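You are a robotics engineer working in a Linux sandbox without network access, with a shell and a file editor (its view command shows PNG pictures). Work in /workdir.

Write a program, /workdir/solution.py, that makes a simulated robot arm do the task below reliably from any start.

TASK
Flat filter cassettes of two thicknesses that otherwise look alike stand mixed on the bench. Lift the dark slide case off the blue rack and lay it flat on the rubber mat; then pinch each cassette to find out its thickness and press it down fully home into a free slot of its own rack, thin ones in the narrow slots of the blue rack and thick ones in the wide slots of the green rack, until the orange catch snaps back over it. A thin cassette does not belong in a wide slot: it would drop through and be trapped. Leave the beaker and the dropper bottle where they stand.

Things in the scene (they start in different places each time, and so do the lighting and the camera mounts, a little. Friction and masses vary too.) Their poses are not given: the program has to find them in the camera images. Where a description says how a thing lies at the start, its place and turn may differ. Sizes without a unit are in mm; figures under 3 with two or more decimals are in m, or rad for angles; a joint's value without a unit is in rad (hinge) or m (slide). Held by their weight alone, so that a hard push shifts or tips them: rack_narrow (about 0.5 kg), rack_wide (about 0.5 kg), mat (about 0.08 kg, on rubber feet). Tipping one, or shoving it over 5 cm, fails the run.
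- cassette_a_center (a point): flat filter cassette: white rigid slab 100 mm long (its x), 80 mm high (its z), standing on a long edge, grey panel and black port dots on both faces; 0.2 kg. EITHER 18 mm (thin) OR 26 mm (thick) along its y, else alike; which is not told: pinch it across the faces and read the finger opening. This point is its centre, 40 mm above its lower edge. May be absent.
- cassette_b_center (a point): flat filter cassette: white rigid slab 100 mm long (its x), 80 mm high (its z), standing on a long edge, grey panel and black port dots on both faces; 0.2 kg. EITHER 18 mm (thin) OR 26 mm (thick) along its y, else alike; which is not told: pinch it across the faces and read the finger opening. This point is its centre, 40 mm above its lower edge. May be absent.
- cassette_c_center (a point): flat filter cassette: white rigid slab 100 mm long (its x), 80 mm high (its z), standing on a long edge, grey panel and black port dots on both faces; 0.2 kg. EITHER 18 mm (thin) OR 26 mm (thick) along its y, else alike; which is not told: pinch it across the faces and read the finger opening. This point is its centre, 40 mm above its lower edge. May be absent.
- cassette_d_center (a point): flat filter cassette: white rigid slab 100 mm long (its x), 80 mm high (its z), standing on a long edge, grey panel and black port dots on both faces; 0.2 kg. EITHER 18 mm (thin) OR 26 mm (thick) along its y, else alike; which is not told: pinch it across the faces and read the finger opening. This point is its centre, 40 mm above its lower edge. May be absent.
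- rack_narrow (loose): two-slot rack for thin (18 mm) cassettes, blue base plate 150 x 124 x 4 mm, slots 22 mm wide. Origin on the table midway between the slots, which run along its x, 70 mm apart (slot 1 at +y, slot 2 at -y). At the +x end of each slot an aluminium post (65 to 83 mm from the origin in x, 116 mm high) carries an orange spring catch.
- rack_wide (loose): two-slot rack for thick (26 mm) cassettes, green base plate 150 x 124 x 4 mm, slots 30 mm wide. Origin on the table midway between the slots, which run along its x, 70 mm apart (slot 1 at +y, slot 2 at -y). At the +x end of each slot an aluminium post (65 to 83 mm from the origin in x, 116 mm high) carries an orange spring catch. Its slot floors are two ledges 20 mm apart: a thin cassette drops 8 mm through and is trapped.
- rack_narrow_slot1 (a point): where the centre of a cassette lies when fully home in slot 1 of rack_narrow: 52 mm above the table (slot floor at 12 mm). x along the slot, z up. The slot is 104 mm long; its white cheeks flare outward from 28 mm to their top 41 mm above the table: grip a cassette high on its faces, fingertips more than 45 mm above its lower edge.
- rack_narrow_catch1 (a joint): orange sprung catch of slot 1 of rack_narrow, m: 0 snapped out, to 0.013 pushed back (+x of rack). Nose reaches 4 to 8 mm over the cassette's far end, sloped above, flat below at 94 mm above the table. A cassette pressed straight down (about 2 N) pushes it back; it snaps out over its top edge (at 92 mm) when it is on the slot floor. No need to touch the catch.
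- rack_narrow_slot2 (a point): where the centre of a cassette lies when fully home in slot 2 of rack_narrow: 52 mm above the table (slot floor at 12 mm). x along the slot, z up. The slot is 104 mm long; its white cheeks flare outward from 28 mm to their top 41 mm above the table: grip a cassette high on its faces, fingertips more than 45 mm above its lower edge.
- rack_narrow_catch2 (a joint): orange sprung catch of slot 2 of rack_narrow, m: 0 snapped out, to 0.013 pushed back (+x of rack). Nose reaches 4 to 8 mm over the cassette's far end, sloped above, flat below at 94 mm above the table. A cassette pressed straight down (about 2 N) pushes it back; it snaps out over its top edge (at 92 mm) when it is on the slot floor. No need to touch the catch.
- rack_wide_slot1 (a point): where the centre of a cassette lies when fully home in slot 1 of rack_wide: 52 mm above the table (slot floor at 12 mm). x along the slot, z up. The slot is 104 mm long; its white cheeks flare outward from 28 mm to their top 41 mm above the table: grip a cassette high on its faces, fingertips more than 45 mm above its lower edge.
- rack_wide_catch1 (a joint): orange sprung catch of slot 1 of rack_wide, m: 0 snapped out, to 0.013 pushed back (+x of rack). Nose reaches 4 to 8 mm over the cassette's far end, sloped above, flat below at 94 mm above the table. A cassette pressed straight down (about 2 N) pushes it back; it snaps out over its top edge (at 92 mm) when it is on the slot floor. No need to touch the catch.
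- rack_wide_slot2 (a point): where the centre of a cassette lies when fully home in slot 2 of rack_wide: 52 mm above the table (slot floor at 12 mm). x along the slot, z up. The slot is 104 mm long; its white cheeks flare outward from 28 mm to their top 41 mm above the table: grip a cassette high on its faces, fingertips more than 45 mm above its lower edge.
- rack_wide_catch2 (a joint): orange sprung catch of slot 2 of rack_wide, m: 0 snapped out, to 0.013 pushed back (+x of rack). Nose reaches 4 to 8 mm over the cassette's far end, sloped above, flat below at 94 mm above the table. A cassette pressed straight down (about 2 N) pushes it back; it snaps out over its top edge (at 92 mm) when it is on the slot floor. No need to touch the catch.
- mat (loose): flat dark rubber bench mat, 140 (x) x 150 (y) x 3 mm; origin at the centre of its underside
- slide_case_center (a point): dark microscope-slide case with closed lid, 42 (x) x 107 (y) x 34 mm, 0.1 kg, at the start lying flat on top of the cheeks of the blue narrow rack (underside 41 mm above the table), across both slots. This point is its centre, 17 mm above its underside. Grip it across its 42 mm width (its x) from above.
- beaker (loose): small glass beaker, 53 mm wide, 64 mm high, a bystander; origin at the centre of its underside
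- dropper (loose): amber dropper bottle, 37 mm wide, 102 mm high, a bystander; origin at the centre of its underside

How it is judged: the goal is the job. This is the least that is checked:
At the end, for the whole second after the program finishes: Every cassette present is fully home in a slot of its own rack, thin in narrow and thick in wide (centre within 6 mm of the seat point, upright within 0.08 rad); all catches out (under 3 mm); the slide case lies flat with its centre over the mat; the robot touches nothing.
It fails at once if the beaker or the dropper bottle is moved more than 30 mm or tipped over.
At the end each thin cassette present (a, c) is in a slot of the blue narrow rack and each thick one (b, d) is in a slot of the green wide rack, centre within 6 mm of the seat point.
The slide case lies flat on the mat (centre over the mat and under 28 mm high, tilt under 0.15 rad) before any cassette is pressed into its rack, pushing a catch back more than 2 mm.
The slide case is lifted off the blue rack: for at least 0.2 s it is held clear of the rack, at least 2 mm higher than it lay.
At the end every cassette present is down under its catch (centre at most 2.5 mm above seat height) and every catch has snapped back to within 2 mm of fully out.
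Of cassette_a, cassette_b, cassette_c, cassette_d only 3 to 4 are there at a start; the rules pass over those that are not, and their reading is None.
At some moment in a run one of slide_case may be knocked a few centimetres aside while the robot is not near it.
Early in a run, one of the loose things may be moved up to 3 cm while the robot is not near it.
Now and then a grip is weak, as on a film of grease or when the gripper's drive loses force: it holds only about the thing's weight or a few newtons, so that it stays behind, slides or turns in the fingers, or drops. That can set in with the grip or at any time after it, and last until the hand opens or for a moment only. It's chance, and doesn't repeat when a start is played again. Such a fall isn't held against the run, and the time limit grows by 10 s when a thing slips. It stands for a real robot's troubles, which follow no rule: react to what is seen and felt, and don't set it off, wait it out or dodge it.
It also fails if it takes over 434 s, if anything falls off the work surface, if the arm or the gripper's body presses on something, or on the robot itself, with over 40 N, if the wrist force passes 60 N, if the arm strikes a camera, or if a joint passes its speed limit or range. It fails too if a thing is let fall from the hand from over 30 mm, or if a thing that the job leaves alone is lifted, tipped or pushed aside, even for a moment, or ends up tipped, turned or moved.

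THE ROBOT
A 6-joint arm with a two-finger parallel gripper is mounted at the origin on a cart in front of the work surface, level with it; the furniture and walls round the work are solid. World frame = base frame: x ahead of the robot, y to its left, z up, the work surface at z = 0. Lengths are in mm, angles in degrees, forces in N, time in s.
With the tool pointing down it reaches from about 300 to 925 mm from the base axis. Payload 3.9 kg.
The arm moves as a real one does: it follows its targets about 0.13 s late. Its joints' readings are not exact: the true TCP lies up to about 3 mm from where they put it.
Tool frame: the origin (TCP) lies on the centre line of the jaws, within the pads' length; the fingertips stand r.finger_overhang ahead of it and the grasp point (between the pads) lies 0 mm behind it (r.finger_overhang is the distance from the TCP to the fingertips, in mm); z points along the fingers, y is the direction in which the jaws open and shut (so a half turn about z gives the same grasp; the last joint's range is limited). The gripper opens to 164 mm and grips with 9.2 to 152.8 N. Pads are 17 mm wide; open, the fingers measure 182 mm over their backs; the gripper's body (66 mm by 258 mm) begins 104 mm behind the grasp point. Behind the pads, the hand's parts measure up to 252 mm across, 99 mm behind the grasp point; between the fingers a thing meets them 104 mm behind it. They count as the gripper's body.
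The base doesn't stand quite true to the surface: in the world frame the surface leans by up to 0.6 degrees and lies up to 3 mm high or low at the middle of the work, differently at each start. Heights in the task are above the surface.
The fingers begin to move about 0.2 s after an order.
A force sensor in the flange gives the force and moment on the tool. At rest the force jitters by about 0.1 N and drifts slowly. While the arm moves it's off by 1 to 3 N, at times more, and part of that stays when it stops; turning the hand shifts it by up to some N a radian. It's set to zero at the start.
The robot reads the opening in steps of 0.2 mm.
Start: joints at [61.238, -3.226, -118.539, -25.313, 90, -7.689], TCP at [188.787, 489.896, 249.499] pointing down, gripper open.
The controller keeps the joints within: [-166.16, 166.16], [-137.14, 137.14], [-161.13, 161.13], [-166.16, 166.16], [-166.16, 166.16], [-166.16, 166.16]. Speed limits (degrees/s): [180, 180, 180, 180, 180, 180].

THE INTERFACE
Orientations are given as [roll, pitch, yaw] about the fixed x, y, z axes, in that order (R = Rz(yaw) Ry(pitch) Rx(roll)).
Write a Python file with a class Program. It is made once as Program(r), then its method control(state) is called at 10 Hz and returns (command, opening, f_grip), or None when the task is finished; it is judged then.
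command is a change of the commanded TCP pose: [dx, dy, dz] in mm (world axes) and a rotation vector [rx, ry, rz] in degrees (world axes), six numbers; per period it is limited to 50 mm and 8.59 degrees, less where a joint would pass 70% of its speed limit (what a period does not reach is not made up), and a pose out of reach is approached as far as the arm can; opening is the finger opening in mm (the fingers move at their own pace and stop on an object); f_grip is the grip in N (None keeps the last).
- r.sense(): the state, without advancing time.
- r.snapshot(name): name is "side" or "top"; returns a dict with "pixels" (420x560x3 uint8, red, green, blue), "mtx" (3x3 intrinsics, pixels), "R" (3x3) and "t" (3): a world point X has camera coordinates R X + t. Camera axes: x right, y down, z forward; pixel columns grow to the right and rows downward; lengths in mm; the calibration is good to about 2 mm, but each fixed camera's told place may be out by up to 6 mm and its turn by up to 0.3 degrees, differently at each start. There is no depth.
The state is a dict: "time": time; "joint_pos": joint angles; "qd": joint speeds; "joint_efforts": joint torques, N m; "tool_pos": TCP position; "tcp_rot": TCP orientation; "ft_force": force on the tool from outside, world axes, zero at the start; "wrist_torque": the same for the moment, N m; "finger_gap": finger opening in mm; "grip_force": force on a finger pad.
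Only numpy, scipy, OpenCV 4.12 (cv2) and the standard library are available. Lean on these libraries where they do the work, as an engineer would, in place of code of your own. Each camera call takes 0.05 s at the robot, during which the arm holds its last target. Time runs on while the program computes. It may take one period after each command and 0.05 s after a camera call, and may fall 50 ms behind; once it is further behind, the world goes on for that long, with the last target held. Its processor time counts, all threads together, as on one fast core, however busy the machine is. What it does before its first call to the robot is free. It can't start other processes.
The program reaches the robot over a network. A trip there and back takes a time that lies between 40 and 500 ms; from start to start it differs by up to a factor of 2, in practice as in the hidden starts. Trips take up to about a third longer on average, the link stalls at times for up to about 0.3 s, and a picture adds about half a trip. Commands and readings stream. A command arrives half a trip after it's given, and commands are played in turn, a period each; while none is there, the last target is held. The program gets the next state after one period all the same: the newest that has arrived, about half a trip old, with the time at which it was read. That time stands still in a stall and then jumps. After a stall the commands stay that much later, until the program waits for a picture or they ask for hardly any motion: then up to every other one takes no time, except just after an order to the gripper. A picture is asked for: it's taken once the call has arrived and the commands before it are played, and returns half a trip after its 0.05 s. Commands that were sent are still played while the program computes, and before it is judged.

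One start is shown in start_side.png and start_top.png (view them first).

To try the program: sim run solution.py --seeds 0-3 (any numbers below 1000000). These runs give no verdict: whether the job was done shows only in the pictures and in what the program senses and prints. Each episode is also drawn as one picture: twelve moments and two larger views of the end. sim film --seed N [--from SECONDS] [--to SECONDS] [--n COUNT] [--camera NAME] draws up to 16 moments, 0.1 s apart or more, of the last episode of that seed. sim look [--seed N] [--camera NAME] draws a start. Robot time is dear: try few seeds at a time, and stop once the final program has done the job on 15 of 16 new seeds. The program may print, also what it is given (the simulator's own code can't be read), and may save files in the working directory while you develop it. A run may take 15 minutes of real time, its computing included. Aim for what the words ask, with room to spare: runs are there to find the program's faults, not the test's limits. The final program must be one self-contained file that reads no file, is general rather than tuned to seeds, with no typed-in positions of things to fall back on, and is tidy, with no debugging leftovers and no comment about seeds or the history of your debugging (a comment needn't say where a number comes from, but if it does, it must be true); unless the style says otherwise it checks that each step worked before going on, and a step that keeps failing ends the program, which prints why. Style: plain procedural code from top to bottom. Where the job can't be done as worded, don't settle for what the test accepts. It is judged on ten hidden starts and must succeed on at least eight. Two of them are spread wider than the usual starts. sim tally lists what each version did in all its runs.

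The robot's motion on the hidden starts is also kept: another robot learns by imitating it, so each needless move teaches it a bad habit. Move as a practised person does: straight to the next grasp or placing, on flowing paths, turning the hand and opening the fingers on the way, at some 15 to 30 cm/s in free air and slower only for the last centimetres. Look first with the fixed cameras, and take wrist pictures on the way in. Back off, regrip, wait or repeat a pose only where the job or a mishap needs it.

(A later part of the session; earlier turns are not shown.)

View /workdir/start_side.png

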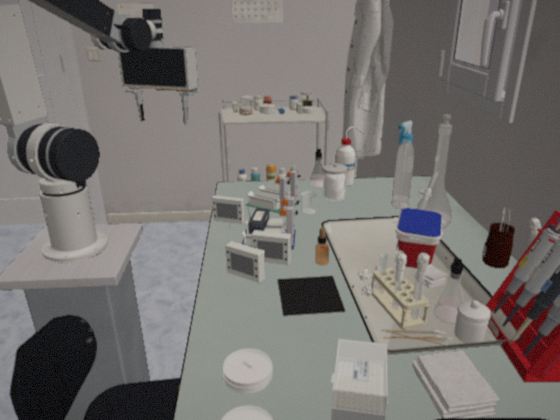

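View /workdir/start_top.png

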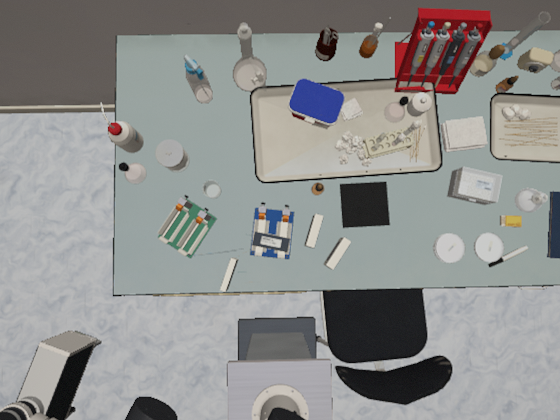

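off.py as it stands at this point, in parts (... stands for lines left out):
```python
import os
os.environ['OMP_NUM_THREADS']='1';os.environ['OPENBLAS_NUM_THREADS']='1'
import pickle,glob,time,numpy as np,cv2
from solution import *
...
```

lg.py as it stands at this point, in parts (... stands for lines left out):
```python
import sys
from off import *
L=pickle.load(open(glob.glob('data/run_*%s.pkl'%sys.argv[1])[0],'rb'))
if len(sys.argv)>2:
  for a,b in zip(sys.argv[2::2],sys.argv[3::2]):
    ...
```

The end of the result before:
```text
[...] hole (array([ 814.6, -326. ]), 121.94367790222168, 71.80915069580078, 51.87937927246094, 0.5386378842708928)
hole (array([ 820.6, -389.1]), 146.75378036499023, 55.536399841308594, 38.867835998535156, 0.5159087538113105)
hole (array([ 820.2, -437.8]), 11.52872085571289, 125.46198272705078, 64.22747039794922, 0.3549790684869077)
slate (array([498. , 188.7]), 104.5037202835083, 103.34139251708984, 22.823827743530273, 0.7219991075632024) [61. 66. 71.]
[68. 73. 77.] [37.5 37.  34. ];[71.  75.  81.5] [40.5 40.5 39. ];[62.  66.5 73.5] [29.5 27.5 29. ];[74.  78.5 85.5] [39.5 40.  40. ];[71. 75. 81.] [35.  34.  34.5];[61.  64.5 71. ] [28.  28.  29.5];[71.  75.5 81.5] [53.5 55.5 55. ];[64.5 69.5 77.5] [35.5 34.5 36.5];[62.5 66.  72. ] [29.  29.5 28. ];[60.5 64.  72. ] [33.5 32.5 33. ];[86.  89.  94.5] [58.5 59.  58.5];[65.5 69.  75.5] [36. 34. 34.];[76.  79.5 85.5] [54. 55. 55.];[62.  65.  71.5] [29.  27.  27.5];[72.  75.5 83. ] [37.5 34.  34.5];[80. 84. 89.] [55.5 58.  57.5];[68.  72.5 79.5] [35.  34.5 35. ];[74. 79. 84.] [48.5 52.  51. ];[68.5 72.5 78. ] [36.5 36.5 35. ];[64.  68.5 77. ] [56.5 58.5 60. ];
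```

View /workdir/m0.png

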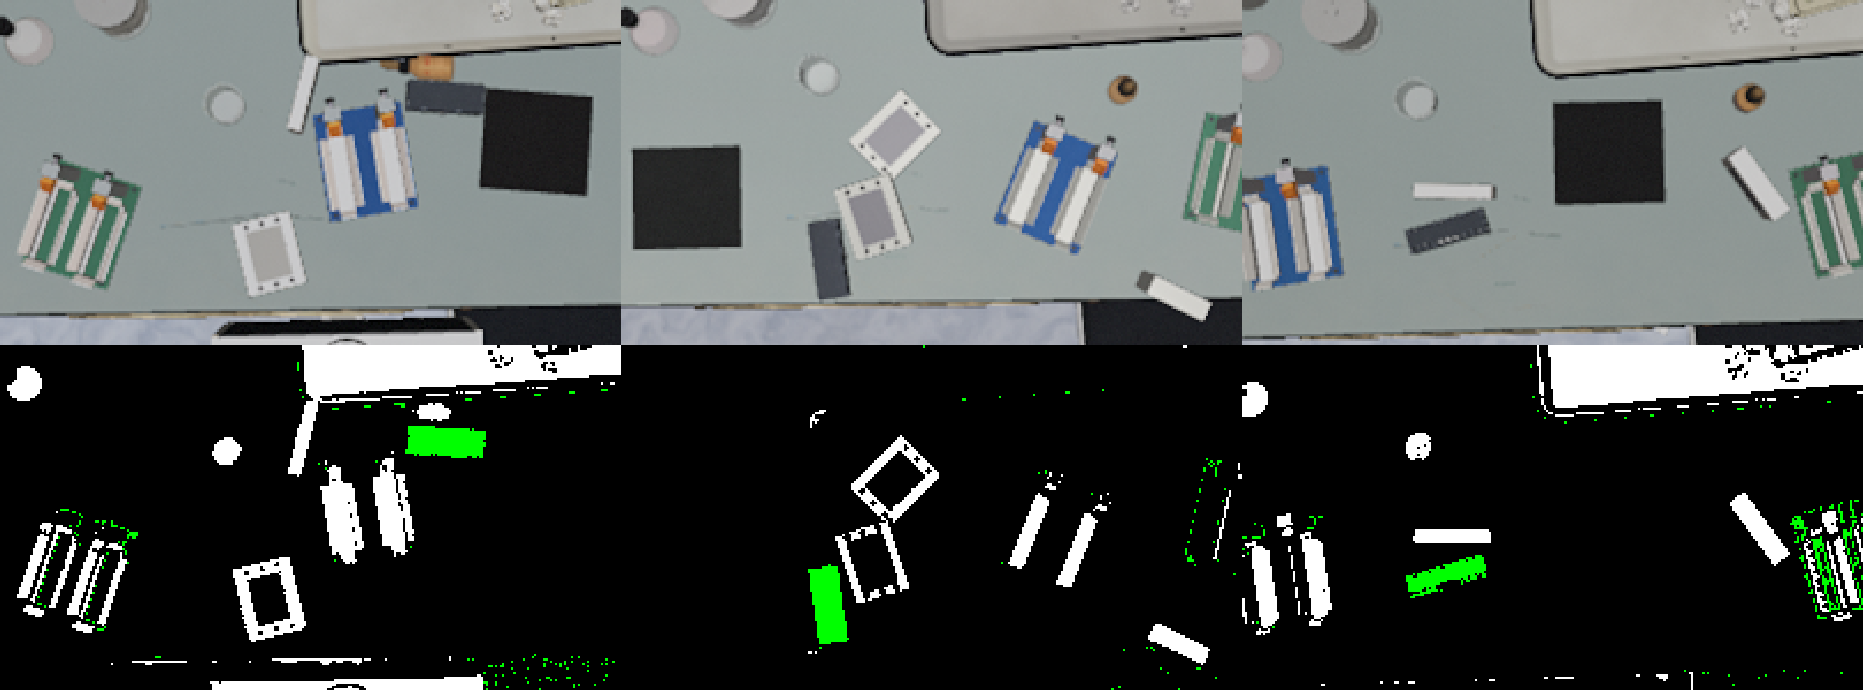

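```bash
cd /workdir; cp solution.py v2.py; python3 - <<'E'
s=open('solution.py').read()
def sub(a,b):
    global s
    assert s.count(a)==1,a
    s=s.replace(a,b)
def between(a,b,new):
    global s
    i=s.index(a);j=s.index(b,i);s=s[:i]+new+s[j:]
sub('''A thing's pose is [x, y, z, yaw] as the camera sees it; the tool's is [x, y, z, yaw, tilt],
tilt being a turn about the direction in which the jaws close. Units: mm, degrees, N, s.''',
'''A thing's pose is [x, y, z, yaw] of the middle of its underside, as the camera sees it; it is
gripped across its y. The tool's pose is [x, y, z, yaw, tilt], tilt being a turn about the
direction in which the jaws close. Units: mm, degrees, N, s.''')
sub('FREE_SPEED, NEAR_SPEED, CREEP_SPEED = 260.0, 60.0, 10.0','FREE_SPEED, LANDING_SPEED, CREEP_SPEED = 260.0, 110.0, 10.0\nCONTACT_SPEED = 45.0                        # a catch that is struck faster drags its rack along')
sub('clip(min=NEAR_SPEED)','clip(min=CONTACT_SPEED)')
sub('WRIST_RANGE = 155.0\n','WRIST_RANGE, TILTED_WRIST_RANGE = 155.0, 120.0\n')
sub('CASE_WIDTH, CASE_HEIGHT = 42.0, 34.0','CASE_LENGTH, CASE_WIDTH, CASE_HEIGHT = 107.0, 42.0, 34.0')
between('RACK = {thickness','HAND = hand_model','''def box_model(size):
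    return block("box", (-size[0] / 2, size[0] / 2), (-size[1] / 2, size[1] / 2), (0, size[2]))


RACK = {thickness: rack_model(thickness) for thickness in (THIN, THICK)}
CASSETTE = {thickness: cassette_model(thickness) for thickness in (THIN, THICK)}
FLAT_CASSETTE = box_model((80, 100, 22)) + block("panel", (-25, 25), (-34, 34), (0, 22))[:1]
MAT = box_model((140, 150, MAT_TOP))
''')
sub('''def rectangle(cam''','''def thing(pose, size, model=None, upright=True):
    """A cassette or the slide case. One that is not upright is righted by turns about its y."""
    return SimpleNamespace(pose=pose, size=size, model=model or box_model(size), upright=upright, in_view=True)


def upright_case(pose):
    return thing(pose, (CASE_LENGTH, CASE_WIDTH, CASE_HEIGHT))


def morph(mask, operation, size):
    return cv2.morphologyEx(np.uint8(mask), operation, np.ones((size, size))) > 0


def rectangle(cam''')
sub('cv2.morphologyEx(np.uint8(dark), cv2.MORPH_OPEN, np.ones((5, 5)))','morph(dark, cv2.MORPH_OPEN, 5)')
between('def find_case(','def arm_frame','''def find_case(cam, dark, hidden, rack):
    """The case shows as a pale label within a dark lid."""
    for contour in outlines(dark, holes=True):
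        centre, angle, length, width, fullness = rectangle(cam, contour, CHEEK_TOP + CASE_HEIGHT)
        if in_reach(centre) and 50 < length < 75 and 22 < width < 40 and fullness > 0.7:
            x, y, _ = local(rack, np.r_[centre, 0])
            base = CHEEK_TOP if abs(x) < 66 and abs(y) < 62 else MAT_TOP
            case = upright_case(np.r_[rectangle(cam, contour, base + CASE_HEIGHT)[0], base, angle])
            if hidden_share(cam, hidden, case.model, case.pose) < 0.1:
                return case
    return None


def find_tumbled_case(cam, slate, hidden):
    """On its side or its lid the case shows as a plain slate-grey bar."""
    for contour in outlines(morph(slate, cv2.MORPH_OPEN, 5)):
        centre, angle, length, width, fullness = rectangle(cam, contour, 25)
        if in_reach(centre) and 94 < length < 122 and 20 < width < 56 and fullness > 0.7:
            sizes = [(CASE_HEIGHT, CASE_LENGTH, CASE_WIDTH), (CASE_WIDTH, CASE_LENGTH, CASE_HEIGHT)]
            fits = [(*fit(cam, box_model(size), np.r_[centre, 0, angle + 90], hidden), size) for size in sizes]
            pose, _, size = max(fits, key=lambda result: result[1])
            return thing(pose, size, upright=False)
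    return None


def find_standing(cam, white, hidden):
    """Cassettes on edge show as white bars."""
    found = []
    for contour in outlines(white):
        centre, angle, length, width, fullness = rectangle(cam, contour, 80)
        if in_reach(centre) and 90 < length < 122 and 12 < width < 48 and fullness > 0.6:
            fits = [(*fit(cam, CASSETTE[t], np.r_[centre, 0, angle], hidden, 4), t) for t in (THIN, THICK)]
            pose, agreement, thickness = max(fits, key=lambda result: result[1])
            if agreement > 0.6 and hidden_share(cam, hidden, CASSETTE[thickness], pose) < 0.1:
                found.append(thing(pose, (100, thickness, 80), CASSETTE[thickness]))
    return found


def find_flat(cam, masks, hidden):
    """Cassettes that have fallen over show as grey panels in white frames."""
    found = []
    for mask in masks:
        for contour in outlines(morph(mask, cv2.MORPH_CLOSE, 3), holes=True):
            centre, angle, length, width, fullness = rectangle(cam, contour, 22)
            new = all(distance(centre, other.pose) > 35 for other in found)
            if new and in_reach(centre) and 62 < length < 78 and 44 < width < 58 and fullness > 0.8:
                pose, _ = fit(cam, FLAT_CASSETTE, np.r_[centre, 0, angle + 90], hidden)
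                found.append(thing(pose, (80, 100, 22), FLAT_CASSETTE, upright=False))
    return found


''')
sub('''    scene.debug = (tool, cap[:2] - tool[:2], body[:2] - tool[:2], agreement, speed)
''','')
sub('body, agreement = fit(cam, HAND','body, _ = fit(cam, HAND')
between('def nose_line','def height_map','''def top_line(rack, y):
    """Points a half millimetre apart along a seated cassette's top, from before it up onto the catch."""
    return place(rack, np.c_[TOP_LINE_X, np.full_like(TOP_LINE_X, y), 93 + 2 * np.maximum(0, TOP_LINE_X - 45)])


def seating(cam, rack, y):
    """How a cassette sits in a slot, by where its white top begins and where the orange catch does."""
    pixels = project(cam, top_line(rack, y)).astype(np.float32)[None]
    red, _, blue = cv2.remap(cam["pixels"], pixels, None, cv2.INTER_LINEAR)[0].astype(float).T
    darker = red < 0.88 * np.median(red[np.abs(TOP_LINE_X) < 25])
    near_end = TOP_LINE_X[darker & (TOP_LINE_X < -20)].max(initial=TOP_LINE_X[0])
    nose = TOP_LINE_X[(red > 1.65 * blue) & (TOP_LINE_X > 35)].min(initial=TOP_LINE_X[-1])
    if near_end > -43.5:
        return "near end up"
    if near_end < -57:
        return "far end up"
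    return "home" if nose < 48 else "proud"


def seated(scene):
    return [(CASSETTE[thickness], slot_pose(rack, y))
            for thickness, rack in scene.racks.items() for y in scene.slots[thickness]]


def things(scene):
    """Model and pose of all that is known to be on the bench."""
    known = [(RACK[thickness], pose) for thickness, pose in scene.racks.items()] + seated(scene)
    known += [(item.model, item.pose) for item in scene.cassettes + [scene.case] if item is not None]
    return known + [(MAT, scene.mat)]


def cover(cam, items):
    return np.any([silhouette(cam, model, pose) for model, pose in items], 0)


def first_look(arm, scene):
    """Learn the lighting, the extent of the bench and roughly where the racks and the mat are."""
    cam = arm.robot.snapshot("top")
    ahead = np.array([(x, y, 0) for x in range(400, 700, 10) for y in range(-400, 400, 10)])
    scene.bench_colour = np.median(sample(cam["pixels"], cam, ahead), 0).astype(np.float32)
    patches = outlines(morph(sample(bare_bench(scene, cam), cam, MAP_POINTS), cv2.MORPH_OPEN, 9))
    hull = cv2.convexHull(max(patches, key=cv2.contourArea))
    scene.bench = morph(cv2.fillConvexPoly(np.uint8(scene.clutter), hull, 1), cv2.MORPH_ERODE, 7)
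    hsv = cv2.cvtColor(cam["pixels"], cv2.COLOR_RGB2HSV)
    scene.racks = {thickness: find_rack(cam, hsv, thickness) for thickness in RACK}
    scene.mat = find_mat(cam, hsv[..., 2] < 0.72 * scene.bench_colour[0])
    if scene.mat is None or any(rack is None for rack in scene.racks.values()):
        raise Failure("cannot find the two racks and the mat")
    scene.mat_blue = np.median(cam["pixels"][..., 2][silhouette(cam, MAT, scene.mat)])
    update(scene, cam, hidden_by_robot(cam, arm.target))


def bare_bench(scene, cam):
    ratio = cam["pixels"] / scene.bench_colour
    return (np.abs(ratio[..., 0] - 1) < 0.1) & (np.abs(ratio[..., 2] - ratio[..., 0]) < 0.06)


def update_rack(scene, cam, hsv, hidden, thickness):
    """Follow a rack, and judge the cassettes in it that are not yet known to be home."""
    model, known = RACK[thickness], scene.racks[thickness]
    rough = find_rack(cam, hsv, thickness)
    guesses = [known]
    if rough is not None and 4 < distance(rough, known) < 80 and abs(wrap(rough[3] - known[3])) < 45:
        guesses.append(rough)
    lying_on = seated(scene) + ([(scene.case.model, scene.case.pose)] if scene.case else [])
    fits = [fit(cam, model, guess, hidden | cover(cam, lying_on))
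            for guess in guesses if hidden_share(cam, hidden, model, guess) < 0.4]
    pose, agreement = max(fits, key=lambda result: result[1], default=(None, 0))
    if agreement > 0.65:
        scene.racks[thickness] = pose
        for y, condition in scene.slots[thickness].items():
            if condition != "home" and not sample(hidden, cam, top_line(pose, y)).any():
                scene.slots[thickness][y] = seating(cam, pose, y)


def update(scene, cam, hidden):
    """Bring the scene up to date with all that a picture shows."""
    scene.cam = cam
    red, _, blue = cv2.split(cam["pixels"].astype(np.float32))
    hsv = cv2.cvtColor(cam["pixels"], cv2.COLOR_RGB2HSV)
    dark = (hsv[..., 2] < 0.72 * scene.bench_colour[0]) & ~hidden
    mat = find_mat(cam, dark)
    scene.mat = scene.mat if mat is None else mat
    case = find_case(cam, dark, hidden, scene.racks[THIN])
    scene.case = case or scene.case
    for thickness in RACK:
        update_rack(scene, cam, hsv, hidden, thickness)

    free = ~hidden & ~cover(cam, [(RACK[t], rack) for t, rack in scene.racks.items()] + seated(scene))
    if case is None:
        slate = dark & free & (blue > scene.mat_blue + 9) & (blue > red)
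        scene.case = find_tumbled_case(cam, slate, hidden) or scene.case
    white, pale = ((red > share * scene.bench_colour[0]) & (blue < 1.05 * red) & free for share in (1.17, 1.08))
    flat = find_flat(cam, (white, pale), hidden)
    seen = flat + find_standing(cam, white & ~cover(cam, [(item.model, item.pose) for item in flat]), hidden)
    unseen = [old for old in scene.cassettes if hidden_share(cam, hidden, old.model, old.pose) > 0
              and all(distance(old.pose, new.pose) > 35 for new in seen)]
    for cassette in unseen:
        cassette.in_view = False
    scene.cassettes = seen + unseen

    other = morph(~bare_bench(scene, cam) & ~grown(cover(cam, things(scene)), 2), cv2.MORPH_OPEN, 4)
    in_view = ~sample(grown(hidden, 4), cam, MAP_POINTS)
    scene.clutter[in_view] = (sample(grown(other, 2), cam, MAP_POINTS) & scene.bench)[in_view]


def look(arm, scene):
    cam = arm.robot.snapshot("top")
    arm.state = arm.robot.sense()
    tool = np.r_[arm.state["tool_pos"], arm.state["tcp_rot"][2]]
    lag = np.linalg.norm(tool[:3] - arm.target[:3])
    update(scene, cam, hidden_by_robot(cam, sight_hand(scene, cam, tool, lag)))


''')
sub('''    return np.any([silhouette(cam, model, pose) for model, pose in items], 0)''','''    mask = np.zeros(cam["pixels"].shape[:2], bool)
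    for model, pose in items:
        mask |= silhouette(cam, model, pose)
    return mask''')
sub('def sight_hand(scene, cam, tool, speed)','def sight_hand(scene, cam, tool, lag)')
sub('0.7 + 0.1 * speed','0.7 + 0.8 * lag')
sub('SLOT_FLOOR, CHEEK_TOP','TOP_LINE_X = np.arange(-62.0, 58.0, 0.5)\nSLOT_FLOOR, CHEEK_TOP')
between('def case_on_mat','\n\n# ---------------------------------------------------------------- motion','''def case_on_mat(scene):
    pose = scene.case.pose
    return scene.case.upright and pose[2] == MAT_TOP and np.abs(local(scene.mat, pose[:3])[:2]).max() < 60
''')
sub('def arch(scene, start, end, load, landing_speed=FREE_SPEED)','def arch(scene, start, end, load)')
sub('line(curve[-1], end, landing_speed)','line(curve[-1], end, FREE_SPEED)')
between('def tool_pose','def shows','''def tool_pose(arm, scene, pose, hold, wrist_range=WRIST_RANGE):
    """The upright tool pose that holds a thing across its y, by the least turn the wrist allows."""
    position = np.r_[pose[:2] - camera_error(scene, pose), pose[2] + hold]
    heading = arm_frame(position)[3]
    yaws = [yaw for yaw in wrap(pose[3], 180) + np.array([-180, 0, 180]) if abs(yaw - heading) < wrist_range]
    return np.r_[position, min(yaws, key=lambda yaw: abs(yaw - arm.target[3])), 0]


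''')
sub('line(above, grasp, 1.5 * NEAR_SPEED)','line(above, grasp, LANDING_SPEED)')
between('def pinch(','def release','''def pinch(arm, scene=None):
    """Close the fingers, afresh if the grip is weak, and return the opening at which they stop.

    Given the scene, a picture is taken meanwhile.
    """
    for attempt in range(TRIES):
        arm.opening, arm.grip = 0.0, GRIP
        if scene and attempt == 0:
            yield from wait(arm, 0.2)
            look(arm, scene)
        yield from close(arm)
        width = gap(arm)
        if arm.state["grip_force"] > 0.8 * GRIP or width < 2 or attempt == TRIES - 1:
            return width
        print("the grip is weak: gripping again")
        yield from open_fingers(arm, width)


''')
sub('creep, 0.75 * NEAR_SPEED)','creep, CONTACT_SPEED)')
between('def recover_view','class Program','''def recover_view(arm, scene, origin):
    """After a mishap: look at the place where the hand went down, or over the whole bench."""
    stayed = distance(arm.state["tool_pos"], origin) < 40
    arm.opening = max(arm.opening, 44.0)
    yield from stand_back(arm, scene, surroundings(origin, 75) if stayed else None)


def approach_case(arm, scene):
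    """Go as near to the case as leaves it in view, and look again."""
    grasp = tool_pose(arm, scene, scene.case.pose, CASE_HOLD)
    path = arch(scene, arm.target, raised(grasp, 80), fingers(arm.opening))
    around = surroundings(scene.case.pose + [0, 0, CASE_HEIGHT, 0], 60)
    for i in range(100, 40, -3):
        if shows(scene, path[i], around):
            arm.opening = CASE_WIDTH + 30
            yield from follow(arm, path[:i + 1])
            yield from wait(arm, 0.1)
            break
    look(arm, scene)


def move_case(arm, scene):
    """Lay the slide case on the middle of the mat; returns whether that worked."""
    origin = scene.case.pose
    grasp = tool_pose(arm, scene, origin, CASE_HOLD)
    if (yield from reach(arm, scene, grasp, CASE_WIDTH + 30)):
        width = yield from pinch(arm, scene)
        scene.case = None
        if abs(width - CASE_WIDTH) < 3:
            spot = np.r_[scene.mat[:2], MAT_TOP, scene.mat[3] + 90]
            goal = tool_pose(arm, scene, spot, CASE_HOLD)
            path = arch(scene, arm.target, raised(goal, 14), (CASE_LENGTH / 2, CASE_WIDTH / 2 + 9, CASE_HOLD))
            if (yield from lower(arm, path, goal, width, 5.0, 7)) is not None:
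                scene.case = upright_case(spot)
                yield from release(arm, scene, width)
                return True
        print("the slide case is not in the fingers")
        arm.opening = CASE_WIDTH + 30
    yield from recover_view(arm, scene, origin)
    return False


def move_cassette(arm, scene, cassette):
    """Pinch a cassette and press it into a free slot of its rack; returns whether that worked."""
    grasp = tool_pose(arm, scene, cassette.pose, CASSETTE_HOLD)
    if not (yield from reach(arm, scene, grasp, cassette.size[1] + 20)):
        yield from recover_view(arm, scene, cassette.pose)
        return False
    width = yield from pinch(arm, scene)
    scene.cassettes = [other for other in scene.cassettes if distance(other.pose, cassette.pose) > 15]
    thickness = THIN if width < (THIN + THICK) / 2 else THICK
    if abs(width - thickness) > 3:
        print(f"a pinch of {width:.1f} mm is no cassette")
        yield from open_fingers(arm, max(width, THICK))
        yield from recover_view(arm, scene, cassette.pose)
        return False

    rack, slots = scene.racks[thickness], scene.slots[thickness]
    free = [y for y in SLOT_Y if y not in slots]
    if not free:
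        yield from open_fingers(arm, width)
        raise Failure(f"no free slot for a {thickness} mm cassette")
    y = min(free, key=lambda y: distance(slot_pose(rack, y), arm.target))
    goal = tool_pose(arm, scene, slot_pose(rack, y), CASSETTE_HOLD)
    over_catch, past_catch, over_cheeks = raised(goal, 102), raised(goal, 78), raised(goal, 34)
    load = (50, thickness / 2 + 9, CASSETTE_HOLD)
    path = np.vstack([arch(scene, arm.target, over_catch, load), line(over_catch, past_catch, CONTACT_SPEED),
                      line(past_catch, over_cheeks, LANDING_SPEED)])
    height = yield from lower(arm, path, goal, width, 9.0, 9)
    print("DBG", thickness, height)

    if height is None:
        print("the cassette has left the fingers")
        over_slot = distance(arm.state["tool_pos"], goal) < 25
        if over_slot:
            slots[y] = "proud"
        yield from recover_view(arm, scene, cassette.pose)
        if over_slot:
            slots[y] = "proud"
            if any(not other.upright and distance(other.pose, goal) < 200 for other in scene.cassettes):
                del slots[y]
        return False
    if height > 40:
        print("the cassette has missed the slot: setting it back")
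        slid = arm.state["tool_pos"][2] - arm.target[2]
        path = arch(scene, arm.target, raised(grasp, 30), load)
        yield from lower(arm, path, grasp, width, 5.0, min(slid + 9, 40))
        scene.cassettes.append(cassette)
        yield from release(arm, scene, width)
        yield from stand_back(arm, scene)
        return False
    slots[y] = "pressed"
    yield from release(arm, scene, width)
    if abs(height) > 8:
        print("the cassette did not stop firmly at the slot floor: looking at it")
        yield from inspect_slots(arm, scene)
    return True


def slots_where(scene, test):
    return [(thickness, y) for thickness, slots in scene.slots.items() for y in slots if test(slots[y])]


def inspect_slots(arm, scene):
    """Uncover the cassettes that were pressed in but not yet seen; returns whether all are judged."""
    pressed = slots_where(scene, lambda condition: condition == "pressed")
    if pressed:
        yield from stand_back(arm, scene, np.vstack([top_line(scene.racks[t], y) for t, y in pressed]))
    if slots_where(scene, lambda condition: condition == "pressed"):
        yield from stand_back(arm, scene)
    return not slots_where(scene, lambda condition: condition == "pressed")


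def press_again(arm, scene, thickness, y):
    """Grip a cassette that is not home, ease a raised end off the rack's rim, and press."""
    slots, slot = scene.slots[thickness], slot_pose(scene.racks[thickness], y)
    print(f"a {thickness} mm cassette is not home ({slots[y]}): pressing again")
    shift = {"near end up": 8, "far end up": -8}.get(slots[y], 0)
    goal = tool_pose(arm, scene, slot, CASSETTE_HOLD)
    grasp = raised(goal, 14)
    if (yield from reach(arm, scene, grasp, thickness + 20)):
        width = yield from pinch(arm, scene)
        slots[y] = "pressed"
        if width < 2:
            del slots[y]
        else:
            eased = raised(grasp, 2) + np.r_[place(slot, (shift, 0, 0)) - slot[:3], 0, 0]
            path = np.vstack([line(grasp, eased, CONTACT_SPEED), line(eased, raised(eased, -6), CONTACT_SPEED)])
            yield from lower(arm, path, goal, width, np.inf, 6)
        yield from release(arm, scene, thickness)
        yield from inspect_slots(arm, scene)
    else:
        yield from stand_back(arm, scene)


# ---------------------------------------------------------------- righting what has fallen

def hand_fits(heights, pose, hold, tilt, opening):
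    """Whether the open hand has room over a pose, leaning towards the pose's x by a tilt."""
    outward = np.cos(np.radians(pose[3]) - np.arctan2(pose[1], pose[0]))
    if np.sign(tilt) * outward < -0.25:
        return False
    finger = np.mgrid[-8:9:16, -opening / 2:opening / 2:2j, -11:99:15].reshape(3, -1).T
    body = np.mgrid[-33:34:33, -129:129:14j, 100:260:20].reshape(3, -1).T
    points = place(pose, Rotation.from_euler("y", tilt, degrees=True).apply(np.vstack([finger, body])) + [0, 0, hold])
    below = map_values(heights, points)
    return bool(np.all((below <= MAT_TOP) | (points[:, 2] > below + 6)))


def free_spot(scene, heights, start, size, stands):
    """The nearest pose with bare bench under a thing of a size at which a test of room holds."""
    footprint = np.mgrid[-size[0] / 2:size[0] / 2:7j, -size[1] / 2 - 8:size[1] / 2 + 8:9j, 0:1].reshape(3, -1).T
    bare = morph(scene.bench, cv2.MORPH_ERODE, 7) & (heights == 0)
    spots = [np.r_[point, arm_frame(point)[3] + turn] for point in MAP_POINTS[::5, ::5][bare[::5, ::5]]
             if 420 < np.hypot(*point[:2]) < 700 for turn in range(-105, 106, 15)]
    spots.sort(key=lambda spot: distance(spot, start) + 0.5 * abs(spot[3] - start[3]))
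    return next((spot for spot in spots if map_values(bare, place(spot, footprint)).all() and stands(spot)), None)


def transfer(arm, scene, grasp, goal, width):
    """Move a thing between two tool poses, tilting the hand only while it is high above them."""
    over_grasp, over_goal = (np.r_[tool[:2], 170, tool[3], 0] for tool in (grasp, goal))
    tilted_grasp, tilted_goal = (raised(tool, 160 - tool[2]) for tool in (grasp, goal))
    path = arch(scene, arm.target, over_grasp, fingers(width + 24))
    yield from follow(arm, np.vstack([path, line(over_grasp, tilted_grasp, FREE_SPEED)]))
    arm.opening = width + 24
    yield from follow(arm, np.vstack([line(tilted_grasp, raised(grasp, 25), LANDING_SPEED),
                                      line(raised(grasp, 25), grasp, CONTACT_SPEED)]))
    held = yield from pinch(arm)
    if abs(held - width) < 4:
        path = np.vstack([line(grasp, tilted_grasp, LANDING_SPEED), line(tilted_grasp, over_grasp, FREE_SPEED),
                          arch(scene, over_grasp, over_goal, (60, 60, 45)), line(over_goal, tilted_goal, FREE_SPEED),
                          line(tilted_goal, raised(goal, 15), LANDING_SPEED)])
        yield from lower(arm, path, goal, held, 8.0, 4)
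    yield from open_fingers(arm, width)
    high = raised(arm.target, max(0, 160 - arm.target[2]))
    yield from follow(arm, np.vstack([line(arm.target, high, FREE_SPEED), line(high, np.r_[high[:4], 0], FREE_SPEED)]))


def set_upright(arm, scene, item):
    """Give a fallen thing a quarter turn: grip its ends leaning one way, set it down leaning the other.

    The side the hand first leans to ends up on top. If the hand has no room to lean, the thing
    is first moved to where it has.
    """
    print("righting the slide case" if item is scene.case else "righting a cassette")
    is_case = item is scene.case
    scene.case = None if is_case else scene.case
    scene.cassettes = [other for other in scene.cassettes if other is not item]
    heights = height_map(scene)
    across, length, height = item.size
    hold, offset = max(18.5, height / 2), abs(across / 2 - 20)
    opening = length + 24

    def leaning(pose, side):
        return np.r_[place(pose, (side * offset, 0, 0)), pose[3] + 90 * (1 - side)]

    def can_lean(pose, side):
        return hand_fits(heights, leaning(pose, side), hold, 45, opening)

    sides = [side for side in (1, -1) if can_lean(item.pose, side)]
    if is_case and scene.case_turn is not None:
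        sides = [side for side in sides if np.cos(np.radians(leaning(item.pose, side)[3] - scene.case_turn)) > 0]
    spot = None
    if sides:
        pose = leaning(item.pose, sides[0])
        grasp = tool_pose(arm, scene, pose, hold, TILTED_WRIST_RANGE)
        grasp[4] = 45 * round(np.cos(np.radians(grasp[3] - pose[3])))
        new_hold = across / 2 + offset
        for tilts in ([-grasp[4], grasp[4]], [-grasp[4]])[not is_case:]:
            spot = free_spot(scene, heights, grasp, (height + 16, length),
                             lambda at: all(hand_fits(heights, at, new_hold, tilt, opening) for tilt in tilts))
            if spot is not None:
                goal = np.r_[spot[:2] - camera_error(scene, spot), new_hold, spot[3], -grasp[4]]
                width = length
                if is_case:
                    scene.case_turn = spot[3] + (0 if grasp[4] > 0 else 180)
                break
    else:
        hold = max(16.0, height - 10)
        for turn, span, width in ((0, across, length), (90, length, across)):
            pose, back = item.pose + [0, 0, 0, turn], np.array([0, 0, 0, -turn])
            if hand_fits(heights, pose, hold, 0, width + 24):
                grasp = tool_pose(arm, scene, pose, hold)
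                spot = free_spot(scene, heights, grasp, (span, width), lambda at: (
                    hand_fits(heights, at, hold, 0, width + 24) and (can_lean(at + back, 1) or can_lean(at + back, -1))))
            if spot is not None:
                goal = np.r_[spot[:2] - camera_error(scene, spot), hold, spot[3], 0]
                scene.case_turn = None
                break
    if spot is None:
        raise Failure("no room to right what has fallen")
    yield from transfer(arm, scene, grasp, goal, width)
    yield from recover_view(arm, scene, spot)


# ---------------------------------------------------------------- the job

def job(robot):
    state = yield
    arm = SimpleNamespace(robot=robot, state=state, opening=state["finger_gap"], grip=GRIP,
                          target=np.r_[state["tool_pos"], state["tcp_rot"][2], 0])
    scene = SimpleNamespace(sightings=[], clutter=np.zeros(MAP_POINTS.shape[:2], bool), case=None,
                            case_turn=None, cassettes=[], slots={THIN: {}, THICK: {}})
    first_look(arm, scene)
    if scene.case is None:
        raise Failure("cannot find the slide case")
    count = max(3, len(scene.cassettes))
    yield from approach_case(arm, scene)

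    mishaps = 0
    while mishaps < MISHAP_LIMIT:
        worked = False
        unseated = slots_where(scene, lambda condition: condition not in ("pressed", "home"))
        standing = [cassette for cassette in scene.cassettes if cassette.upright]
        if scene.case is None:
            yield from stand_back(arm, scene)
            if scene.case is None:
                raise Failure("the slide case is lost")
        elif not scene.case.upright:
            yield from set_upright(arm, scene, scene.case)
        elif not case_on_mat(scene):
            worked = yield from move_case(arm, scene)
        elif unseated:
            yield from press_again(arm, scene, *unseated[0])
        elif standing:
            nearest = min(standing, key=lambda item: (not item.in_view, distance(item.pose, arm.target)))
            worked = yield from move_cassette(arm, scene, nearest)
        elif scene.cassettes:
            yield from set_upright(arm, scene, scene.cassettes[0])
        elif slots_where(scene, lambda condition: condition == "pressed"):
            worked = yield from inspect_slots(arm, scene)
        elif len(seated(scene)) < count:
            yield from stand_back(arm, scene)
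            if not scene.cassettes:
                raise Failure("a cassette is lost")
        else:
            if arm.target[2] < 130:
                yield from follow(arm, line(arm.target, raised(arm.target, 130 - arm.target[2]), FREE_SPEED))
            print(f"done: the slide case is on the mat and {count} cassettes are home")
            return
        mishaps += not worked
    raise Failure("too many steps went wrong")


''')
open('solution.py','w').write(s)
E
python3 - <<'E'
s=open('/workdir/tail.txt').read()
s=s.replace("_look=look;","_look=look; _fl=first_look;").replace("    scene.debug=None\n","")
s=s.replace("_tick=tick","def first_look(arm,scene):\n    _fl(arm,scene);_LOG['first']=scene.cam\n_tick=tick")
open('/workdir/tail.txt','w').write(s)
E
cat > off.py <<'E'
import os
os.environ['OMP_NUM_THREADS']='1';os.environ['OPENBLAS_NUM_THREADS']='1'
import pickle,glob,time,numpy as np,cv2
from solution import *
np.set_printoptions(precision=1,suppress=True,linewidth=220)
def new(): return SimpleNamespace(sightings=[], clutter=np.zeros(MAP_POINTS.shape[:2], bool), case=None,case_turn=None, cassettes=[], slots={THIN: {}, THICK: {}})
def fake(cam,st): return SimpleNamespace(robot=SimpleNamespace(snapshot=lambda n:cam,sense=lambda:st),target=np.r_[st['tool_pos'],st['tcp_rot'][2],0])
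if __name__=='__main__':
  for f in sorted(glob.glob('data/cap*')):
    d=pickle.load(open(f,'rb'));s=new();t=time.time();first_look(fake(d['top'][0],d['st']),s)
    print(round(time.time()-t,2),*s.racks.values(),s.case.pose,[c.size[1] for c in s.cassettes])
  for f in sorted(glob.glob('data/run_15[58]*')):
    L=pickle.load(open(f,'rb'))['looks'];s=new();first_look(fake(L[0]['cam'],L[0]['st']),s);print(f)
    for l in L[1:]:
        for t,v in l['scene'].get('slots',{}).items():
            for y in v: s.slots[t][y]='pressed'
        look(fake(l['cam'],l['st']),s)
        print(' ',*s.racks.values(),s.case.size,[c.size[1] for c in s.cassettes],[c for v in s.slots.values() for c in v.values()])
E
cat > lg.py <<'E'
import sys
from off import *
L=pickle.load(open(glob.glob('data/run_*%s.pkl'%sys.argv[1])[0],'rb'))
if len(sys.argv)>2:
  for a,b in zip(sys.argv[2::2],sys.argv[3::2]):
    print()
    for t,o,g,s in L['ticks']:
        if float(a)<=s['time']<=float(b): print('%.2f'%s['time'],t[2:],'%.0f %.0f'%(o,g),s['tool_pos'],s['ft_force'],(s['wrist_torque']*100).round(),'%.1f %.1f'%(s['finger_gap'],s['grip_force']))
else:
  for l in L['looks']:
    s=l['scene']
    print('%.1f'%l['st']['time'],l['target'],s['sightings'][-1][1] if s['sightings'] else 0,'|',*s['racks'].values(),s['case'] and (s['case'].pose,s['case'].size[0]),[c.size[1] for c in s['cassettes']],[c for v in s['slots'].values() for c in v.values()])
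E
python3 off.py
```

```text
0.16 [523.7 330.5   0.  -27.4] [ 535.8 -273.3    0.    -7.7] [508.2 346.4  41.   58.1] [26, 18, 26]
0.18 [ 513.3 -328.2    0.    -7.5] [616.1  15.    0.  -10. ] [ 495.8 -329.5   41.    82. ] [26, 26, 18, 18]
0.19 [554.2 -26.3   0.    8.1] [476.4 371.6   0.  -19.8] [539.2 -20.7  41.   97. ] [18, 26, 18]
0.13 [ 505.9 -112.1    0.   -23. ] [ 518.3 -364.6    0.   -14. ] [ 495.6 -100.7   41.    70.9] [26, 18, 18]
0.14 [477.1 406.1   0.   -9.5] [ 487.9 -379.9    0.     0. ] [458.5 408.4  41.   88.3] [18, 26, 26, 18]
0.15 [494.5 401.5   0.    7.7] [ 499.7 -367.3    0.    12.4] [478.2 408.4  41.  104.1] [26, 18, 26]
0.14 [ 460.8 -387.2    0.     1.4] [528.3 344.6   0.    7.9] [ 444.5 -390.2   41.    95.5] [26, 18, 26, 18]
0.15 [467.1 362.5   0.  -15.1] [609.2 -47.4   0.    8.5] [447.3 374.4  41.   72.1] [26, 18, 18, 26]
0.13 [445.3 272.1   0.   -5.2] [ 534.8 -351.1    0.     6.8] [422.8 273.2  41.   82.8] [18, 26, 26]
0.14 [606.2  -2.5   0.    8.8] [ 459.6 -399.1    0.    13.6] [592.    1.2  41.  101.9] [18, 26, 26, 18]
0.13 [552.3 306.6   0.  -18.8] [ 552.2 -319.     0.    -6. ] [539.9 321.   41.   74.3] [26, 18, 18]
0.18 [430.6 347.7   0.   -4.5] [ 524.5 -376.9    0.    26.5] [408.8 357.2  41.   87. ] [18, 26, 26, 18]
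0.15 [ 542.4 -387.7    0.    -1.7] [545.1 332.4   0.  -18.6] [ 521.4 -387.7   41.    84.6] [26, 18, 18]
0.15 [614.7  -5.1   0.    9.3] [ 529.3 -351.9    0.    24.9] [597.6   1.7  41.   91.5] [18, 18, 26]
0.16 [ 441.7 -325.4    0.     6.4] [618.3   9.2   0.    5.3] [ 421.3 -327.8   41.    98.9] [26, 18, 26, 18]
0.16 [590.   47.    0.   -6.4] [ 537.9 -342.4    0.   -11.8] [572.4  45.3  41.   85.2] [18, 26, 18, 26]
0.14 [653.7 122.    0.    1.8] [ 519.8 -301.5    0.     9.7] [637.  131.6  41.   93.9] [26, 18, 26]
0.15 [438.5 424.9   0.   10.4] [611.9  64.2   0.  -14.5] [419.2 411.5  41.   95.2] [26, 26, 18]
0.15 [510.8 404.6   0.  -15.6] [621.6  -9.4   0.    1.7] [498.8 417.3  41.   78.4] [26, 18, 18, 26]
0.14 [ 599.  -273.6    0.     4. ] [620.1  23.7   0.    0.8] [ 582.6 -273.1   41.    93.4] [26, 18, 26]
data/run_15520264688.pkl
  [554.1 -26.3   0.    8.1] [476.2 371.6   0.  -19.8] (107.0, 42.0, 34.0) [26, 18, 18] []
  [554.1 -26.3   0.    8.1] [476.1 371.7   0.  -19.7] (107.0, 42.0, 34.0) [18, 26, 18] []
  [554.2 -26.2   0.    8.3] [476.1 371.7   0.  -19.7] (107.0, 42.0, 34.0) [18, 26, 18] []
  [554.2 -26.3   0.    8.4] [476.1 371.7   0.  -19.7] (107.0, 42.0, 34.0) [18, 18, 26] []
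  [554.2 -26.3   0.    8.3] [476.1 371.7   0.  -19.8] (107.0, 42.0, 34.0) [18] []
  [554.1 -26.2   0.    8.3] [476.1 371.7   0.  -19.8] (42.0, 107.0, 34.0) [18] []
  [554.2 -26.2   0.    8.3] [476.1 371.7   0.  -19.7] (42.0, 107.0, 34.0) [100] []
  [554.2 -26.2   0.    8.3] [476.1 371.7   0.  -19.7] (42.0, 107.0, 34.0) [100] []
data/run_15520398314.pkl
  [ 505.8 -112.1    0.   -23. ] [ 518.3 -364.5    0.   -14. ] (107.0, 42.0, 34.0) [18, 26, 18] []
  [ 505.8 -112.1    0.   -23. ] [ 518.3 -364.5    0.   -14. ] (107.0, 42.0, 34.0) [26, 18, 18] []
  [ 505.8 -112.1    0.   -23. ] [ 518.3 -364.5    0.   -14. ] (42.0, 107.0, 34.0) [26, 18, 18] []
  [ 505.8 -112.1    0.   -23. ] [ 518.3 -364.5    0.   -14. ] (42.0, 107.0, 34.0) [26, 18, 18] []
  [ 505.8 -112.1    0.   -23. ] [ 518.3 -364.5    0.   -14. ] (42.0, 107.0, 34.0) [100, 100, 26] []
  [ 505.8 -112.     0.   -23. ] [ 518.3 -364.5    0.   -14. ] (42.0, 107.0, 34.0) [100, 100, 26] []
  [ 505.8 -112.1    0.   -23. ] [ 518.3 -364.5    0.   -14. ] (42.0, 107.0, 34.0) [100, 100] []
  [ 505.8 -112.1    0.   -23. ] [ 518.3 -364.5    0.   -14. ] (42.0, 107.0, 34.0) [100, 100] []
data/run_15537254382.pkl
  [494.4 401.7   0.    7.7] [ 499.5 -367.3    0.    12.5] (107.0, 42.0, 34.0) [26, 18, 26] []
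  [494.4 401.7   0.    7.7] [ 490.9 -351.3    0.    12.5] (107.0, 42.0, 34.0) [26, 18, 26] []
  [494.4 401.7   0.    7.7] [ 490.7 -351.3    0.    12.5] (34.0, 107.0, 42.0) [26, 18, 26] []
  [494.2 401.9   0.    7.5] [ 490.7 -351.3    0.    12.5] (34.0, 107.0, 42.0) [18, 26, 26] []
  [494.4 401.9   0.    7.6] [ 490.7 -351.3    0.    12.5] (34.0, 107.0, 42.0) [18, 26] []
  [494.4 401.9   0.    7.6] [ 490.7 -351.3    0.    12.5] (34.0, 107.0, 42.0) [18, 26] []
  [494.4 401.9   0.    7.6] [ 490.7 -351.3    0.    12.5] (34.0, 107.0, 42.0) [18, 26] []
  [494.4 401.9   0.    7.6] [ 490.7 -351.3    0.    12.5] (34.0, 107.0, 42.0) [18, 26] []
data/run_15818453297.pkl
  [445.2 272.2   0.   -5.2] [ 534.7 -351.1    0.     6.8] (107.0, 42.0, 34.0) [18, 26, 26] []
  [445.2 272.2   0.   -5.2] [ 534.7 -351.1    0.     6.8] (107.0, 42.0, 34.0) [18, 26, 26] []
  [445.2 272.2   0.   -5.2] [ 534.7 -351.1    0.     6.8] (107.0, 42.0, 34.0) [18, 26, 26] []
  [445.1 272.2   0.   -5.3] [ 534.7 -351.1    0.     6.8] (107.0, 42.0, 34.0) [26, 18, 26] []
  [445.  272.3   0.   -5.3] [ 534.7 -351.1    0.     6.8] (107.0, 42.0, 34.0) [18, 26] ['pressed']
  [445.  272.3   0.   -5.3] [ 539.2 -350.4    0.     5.6] (107.0, 42.0, 34.0) [18, 26] ['home']
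  [445.  272.3   0.   -5.3] [ 539.2 -350.4    0.     5.6] (107.0, 42.0, 34.0) [18, 26] ['home']
  [445.  272.3   0.   -5.3] [ 539.2 -350.4    0.     5.6] (107.0, 42.0, 34.0) [18, 26] ['home']
  [445.1 272.3   0.   -5.3] [ 539.2 -350.4    0.     5.6] (107.0, 42.0, 34.0) [18] ['pressed', 'pressed']
  [445.  272.3   0.   -5.3] [ 542.1 -349.7    0.     6.3] (107.0, 42.0, 34.0) [18] ['home', 'home']
  [445.  272.3   0.   -5.3] [ 542.1 -349.7    0.     6.3] (107.0, 42.0, 34.0) [] ['pressed', 'home', 'home']
  [445.5 271.2   0.   -4.5] [ 542.1 -349.6    0.     6.3] (107.0, 42.0, 34.0) [] ['home', 'home', 'home']
data/run_15819085788.pkl
  [ 460.9 -387.2    0.     1.3] [528.3 344.6   0.    7.9] (107.0, 42.0, 34.0) [26, 26, 18, 18] []
  [ 460.9 -387.2    0.     1.3] [528.3 344.6   0.    7.9] (107.0, 42.0, 34.0) [26, 18, 26, 18] []
  [ 460.9 -387.2    0.     1.4] [528.3 344.6   0.    7.9] (107.0, 42.0, 34.0) [18, 26, 18, 26] []
  [ 460.8 -387.6    0.     1.6] [528.3 344.6   0.    7.9] (107.0, 42.0, 34.0) [26, 18, 18, 26] []
  [ 460.8 -387.6    0.     1.6] [528.3 344.6   0.    7.9] (107.0, 42.0, 34.0) [26, 18, 26] ['pressed']
  [ 464.4 -389.7    0.     1.9] [528.3 344.6   0.    7.9] (107.0, 42.0, 34.0) [26, 26, 18] ['home']
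  [ 464.4 -389.7    0.     1.9] [528.3 344.6   0.    7.9] (107.0, 42.0, 34.0) [26, 26] ['pressed', 'pressed']
  [ 466.7 -390.     0.     3.1] [528.3 344.6   0.    7.9] (107.0, 42.0, 34.0) [26, 26] ['home', 'home']
  [ 466.8 -390.     0.     3.1] [528.3 344.6   0.    7.9] (107.0, 42.0, 34.0) [26] ['home', 'home', 'pressed']
  [ 466.8 -390.     0.     3.1] [531.1 343.2   0.    9.2] (107.0, 42.0, 34.0) [26] ['home', 'home', 'pressed']
  [ 466.9 -390.     0.     3.1] [531.1 343.2   0.    9.2] (107.0, 42.0, 34.0) [] ['home', 'home', 'pressed', 'pressed']
  [ 466.9 -390.     0.     3.1] [531.1 343.2   0.    9.2] (107.0, 42.0, 34.0) [] ['home', 'home', 'pressed', 'pressed']
  [ 466.9 -390.     0.     3.1] [531.1 343.2   0.    9.2] (107.0, 42.0, 34.0) [] ['home', 'home', 'pressed', 'pressed']
  [ 466.8 -390.     0.     3.1] [530.3 342.6   0.    9.9] (107.0, 42.0, 34.0) [] ['home', 'home', 'home', 'near end up']
data/run_15820207435.pkl
  [606.1  -2.5   0.    8.8] [ 459.4 -399.2    0.    13.6] (107.0, 42.0, 34.0) [18, 18, 26, 26] []
  [606.1  -2.5   0.    8.8] [ 459.3 -399.2    0.    13.6] (107.0, 42.0, 34.0) [26, 18, 18, 26] []
  [606.1  -2.6   0.    8.8] [ 459.3 -399.2    0.    13.6] (107.0, 42.0, 34.0) [18, 26, 26, 18] []
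  [606.1  -2.5   0.    8.8] [ 459.3 -399.2    0.    13.6] (107.0, 42.0, 34.0) [18, 26, 18, 26] []
  [606.1  -2.5   0.    8.8] [ 459.3 -399.2    0.    13.6] (107.0, 42.0, 34.0) [18, 26, 18] ['pressed']
  [606.1  -2.5   0.    8.8] [ 459.3 -399.2    0.    13.6] (107.0, 42.0, 34.0) [18, 26, 18] ['pressed']
  [606.1  -2.5   0.    8.8] [ 464.1 -399.9    0.    13.2] (107.0, 42.0, 34.0) [26, 18] ['pressed', 'home']
  [606.1  -2.5   0.    8.8] [ 464.  -400.     0.    13.2] (107.0, 42.0, 34.0) [26, 18] ['pressed', 'home']
  [606.1  -2.5   0.    8.8] [ 464.  -400.     0.    13.2] (107.0, 42.0, 34.0) [26, 18] ['pressed', 'home']
  [608.   -3.8   0.   10.1] [ 464.  -400.     0.    13.2] (107.0, 42.0, 34.0) [26, 18] ['home', 'home']
  [608.   -3.8   0.   10.1] [ 464.  -400.     0.    13.2] (107.0, 42.0, 34.0) [18] ['home', 'pressed', 'pressed']
  [608.   -3.8   0.   10.1] [ 465.7 -399.2    0.    14. ] (107.0, 42.0, 34.0) [18] ['home', 'home', 'home']
  [608.   -3.8   0.   10.1] [ 466.  -398.9    0.    13.9] (107.0, 42.0, 34.0) [18] ['pressed', 'pressed', 'home', 'home']
  [610.8  -3.4   0.    9.2] [ 466.  -398.8    0.    13.9] (107.0, 42.0, 34.0) [18] ['home', 'home', 'home', 'home']
data/run_15823538480.pkl
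  [467.1 362.5   0.  -15.2] [609.2 -47.4   0.    8.5] (107.0, 42.0, 34.0) [26, 18, 18, 26] []
  [467.1 362.5   0.  -15.2] [609.2 -47.4   0.    8.5] (107.0, 42.0, 34.0) [26, 18, 18, 26] []
  [467.1 362.6   0.  -15.2] [609.2 -47.4   0.    8.5] (107.0, 42.0, 34.0) [26, 18, 18, 26] []
  [467.1 362.6   0.  -15.2] [609.2 -47.4   0.    8.5] (107.0, 42.0, 34.0) [26, 18, 26, 18] []
  [467.1 362.6   0.  -15.2] [609.2 -47.4   0.    8.5] (107.0, 42.0, 34.0) [26, 18, 26] ['pressed']
  [469.9 360.8   0.  -13.4] [609.2 -47.4   0.    8.5] (107.0, 42.0, 34.0) [18, 26, 26] ['home']
  [469.9 360.8   0.  -13.4] [609.2 -47.4   0.    8.5] (107.0, 42.0, 34.0) [18, 26] ['home', 'pressed']
  [469.9 360.8   0.  -13.4] [610.6 -47.2   0.    8.4] (107.0, 42.0, 34.0) [18, 26] ['home', 'home']
  [469.9 360.8   0.  -13.4] [610.6 -47.2   0.    8.4] (107.0, 42.0, 34.0) [18] ['home', 'pressed', 'pressed']
  [469.9 360.8   0.  -13.4] [611.5 -47.1   0.    8.9] (107.0, 42.0, 34.0) [18] ['home', 'pressed', 'home']
  [469.9 360.8   0.  -13.4] [611.5 -47.1   0.    8.8] (107.0, 42.0, 34.0) [] ['pressed', 'pressed', 'home', 'home']
data/run_15873579851.pkl
  [552.3 306.6   0.  -18.8] [ 552.2 -319.     0.    -6. ] (107.0, 42.0, 34.0) [26, 18, 18] []
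  [552.3 306.6   0.  -18.8] [ 552.2 -319.     0.    -6. ] (107.0, 42.0, 34.0) [26, 18, 18] []
  [552.3 306.6   0.  -18.8] [ 552.2 -319.     0.    -6. ] (107.0, 42.0, 34.0) [18, 18, 26] []
  [552.3 306.6   0.  -18.8] [ 552.2 -319.     0.    -6. ] (107.0, 42.0, 34.0) [18, 18, 26] []
  [552.3 306.6   0.  -18.8] [ 552.2 -319.     0.    -6. ] (107.0, 42.0, 34.0) [26, 18] ['pressed']
  [556.7 305.9   0.  -17.9] [ 552.2 -319.     0.    -6. ] (107.0, 42.0, 34.0) [18, 26] ['home']
  [556.7 306.    0.  -17.9] [ 552.2 -319.     0.    -6. ] (107.0, 42.0, 34.0) [18] ['home', 'pressed']
  [556.7 306.    0.  -17.9] [ 553.5 -318.     0.    -6.8] (107.0, 42.0, 34.0) [18] ['pressed', 'home']
  [556.7 306.    0.  -17.9] [ 553.5 -317.9    0.    -6.7] (107.0, 42.0, 34.0) [] ['pressed', 'pressed', 'home']
  [559.5 305.8   0.  -19.2] [ 553.5 -317.9    0.    -6.7] (107.0, 42.0, 34.0) [] ['home', 'home', 'home']
data/run_15893454572.pkl
  [430.3 348.    0.   -4.5] [ 524.2 -377.     0.    26.6] (107.0, 42.0, 34.0) [18, 26, 26, 18] []
  [430.3 348.    0.   -4.5] [ 524.1 -377.     0.    26.5] (107.0, 42.0, 34.0) [18, 26, 26, 18] []
  [430.3 348.1   0.   -4.5] [ 524.1 -377.     0.    26.6] (107.0, 42.0, 34.0) [18, 26, 26, 18] []
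  [430.3 348.1   0.   -4.5] [ 524.1 -377.1    0.    26.5] (107.0, 42.0, 34.0) [26, 18, 26, 18] []
  [430.3 348.1   0.   -4.5] [ 524.1 -377.     0.    26.5] (107.0, 42.0, 34.0) [18, 26, 26] ['pressed']
  [433.8 346.3   0.   -2.4] [ 524.1 -377.     0.    26.5] (107.0, 42.0, 34.0) [26, 18, 26] ['home']
  [433.9 346.1   0.   -2.2] [ 524.1 -377.     0.    26.5] (107.0, 42.0, 34.0) [18, 26] ['home', 'pressed']
  [433.9 346.1   0.   -2.2] [ 525.4 -376.7    0.    26.4] (107.0, 42.0, 34.0) [18, 26] ['home', 'pressed']
  [433.9 346.1   0.   -2.2] [ 525.4 -376.7    0.    26.4] (107.0, 42.0, 34.0) [18] ['home', 'pressed', 'pressed']
  [434.  346.    0.   -2.2] [ 527.6 -374.7    0.    26.8] (107.0, 42.0, 34.0) [18] ['home', 'home', 'home']
  [434.  346.    0.   -2.2] [ 527.9 -374.2    0.    26.7] (107.0, 42.0, 34.0) [] ['pressed', 'pressed', 'home', 'home']
  [434.7 345.5   0.   -2.2] [ 528.  -374.1    0.    26.8] (107.0, 42.0, 34.0) [] ['home', 'home', 'home', 'home']
```

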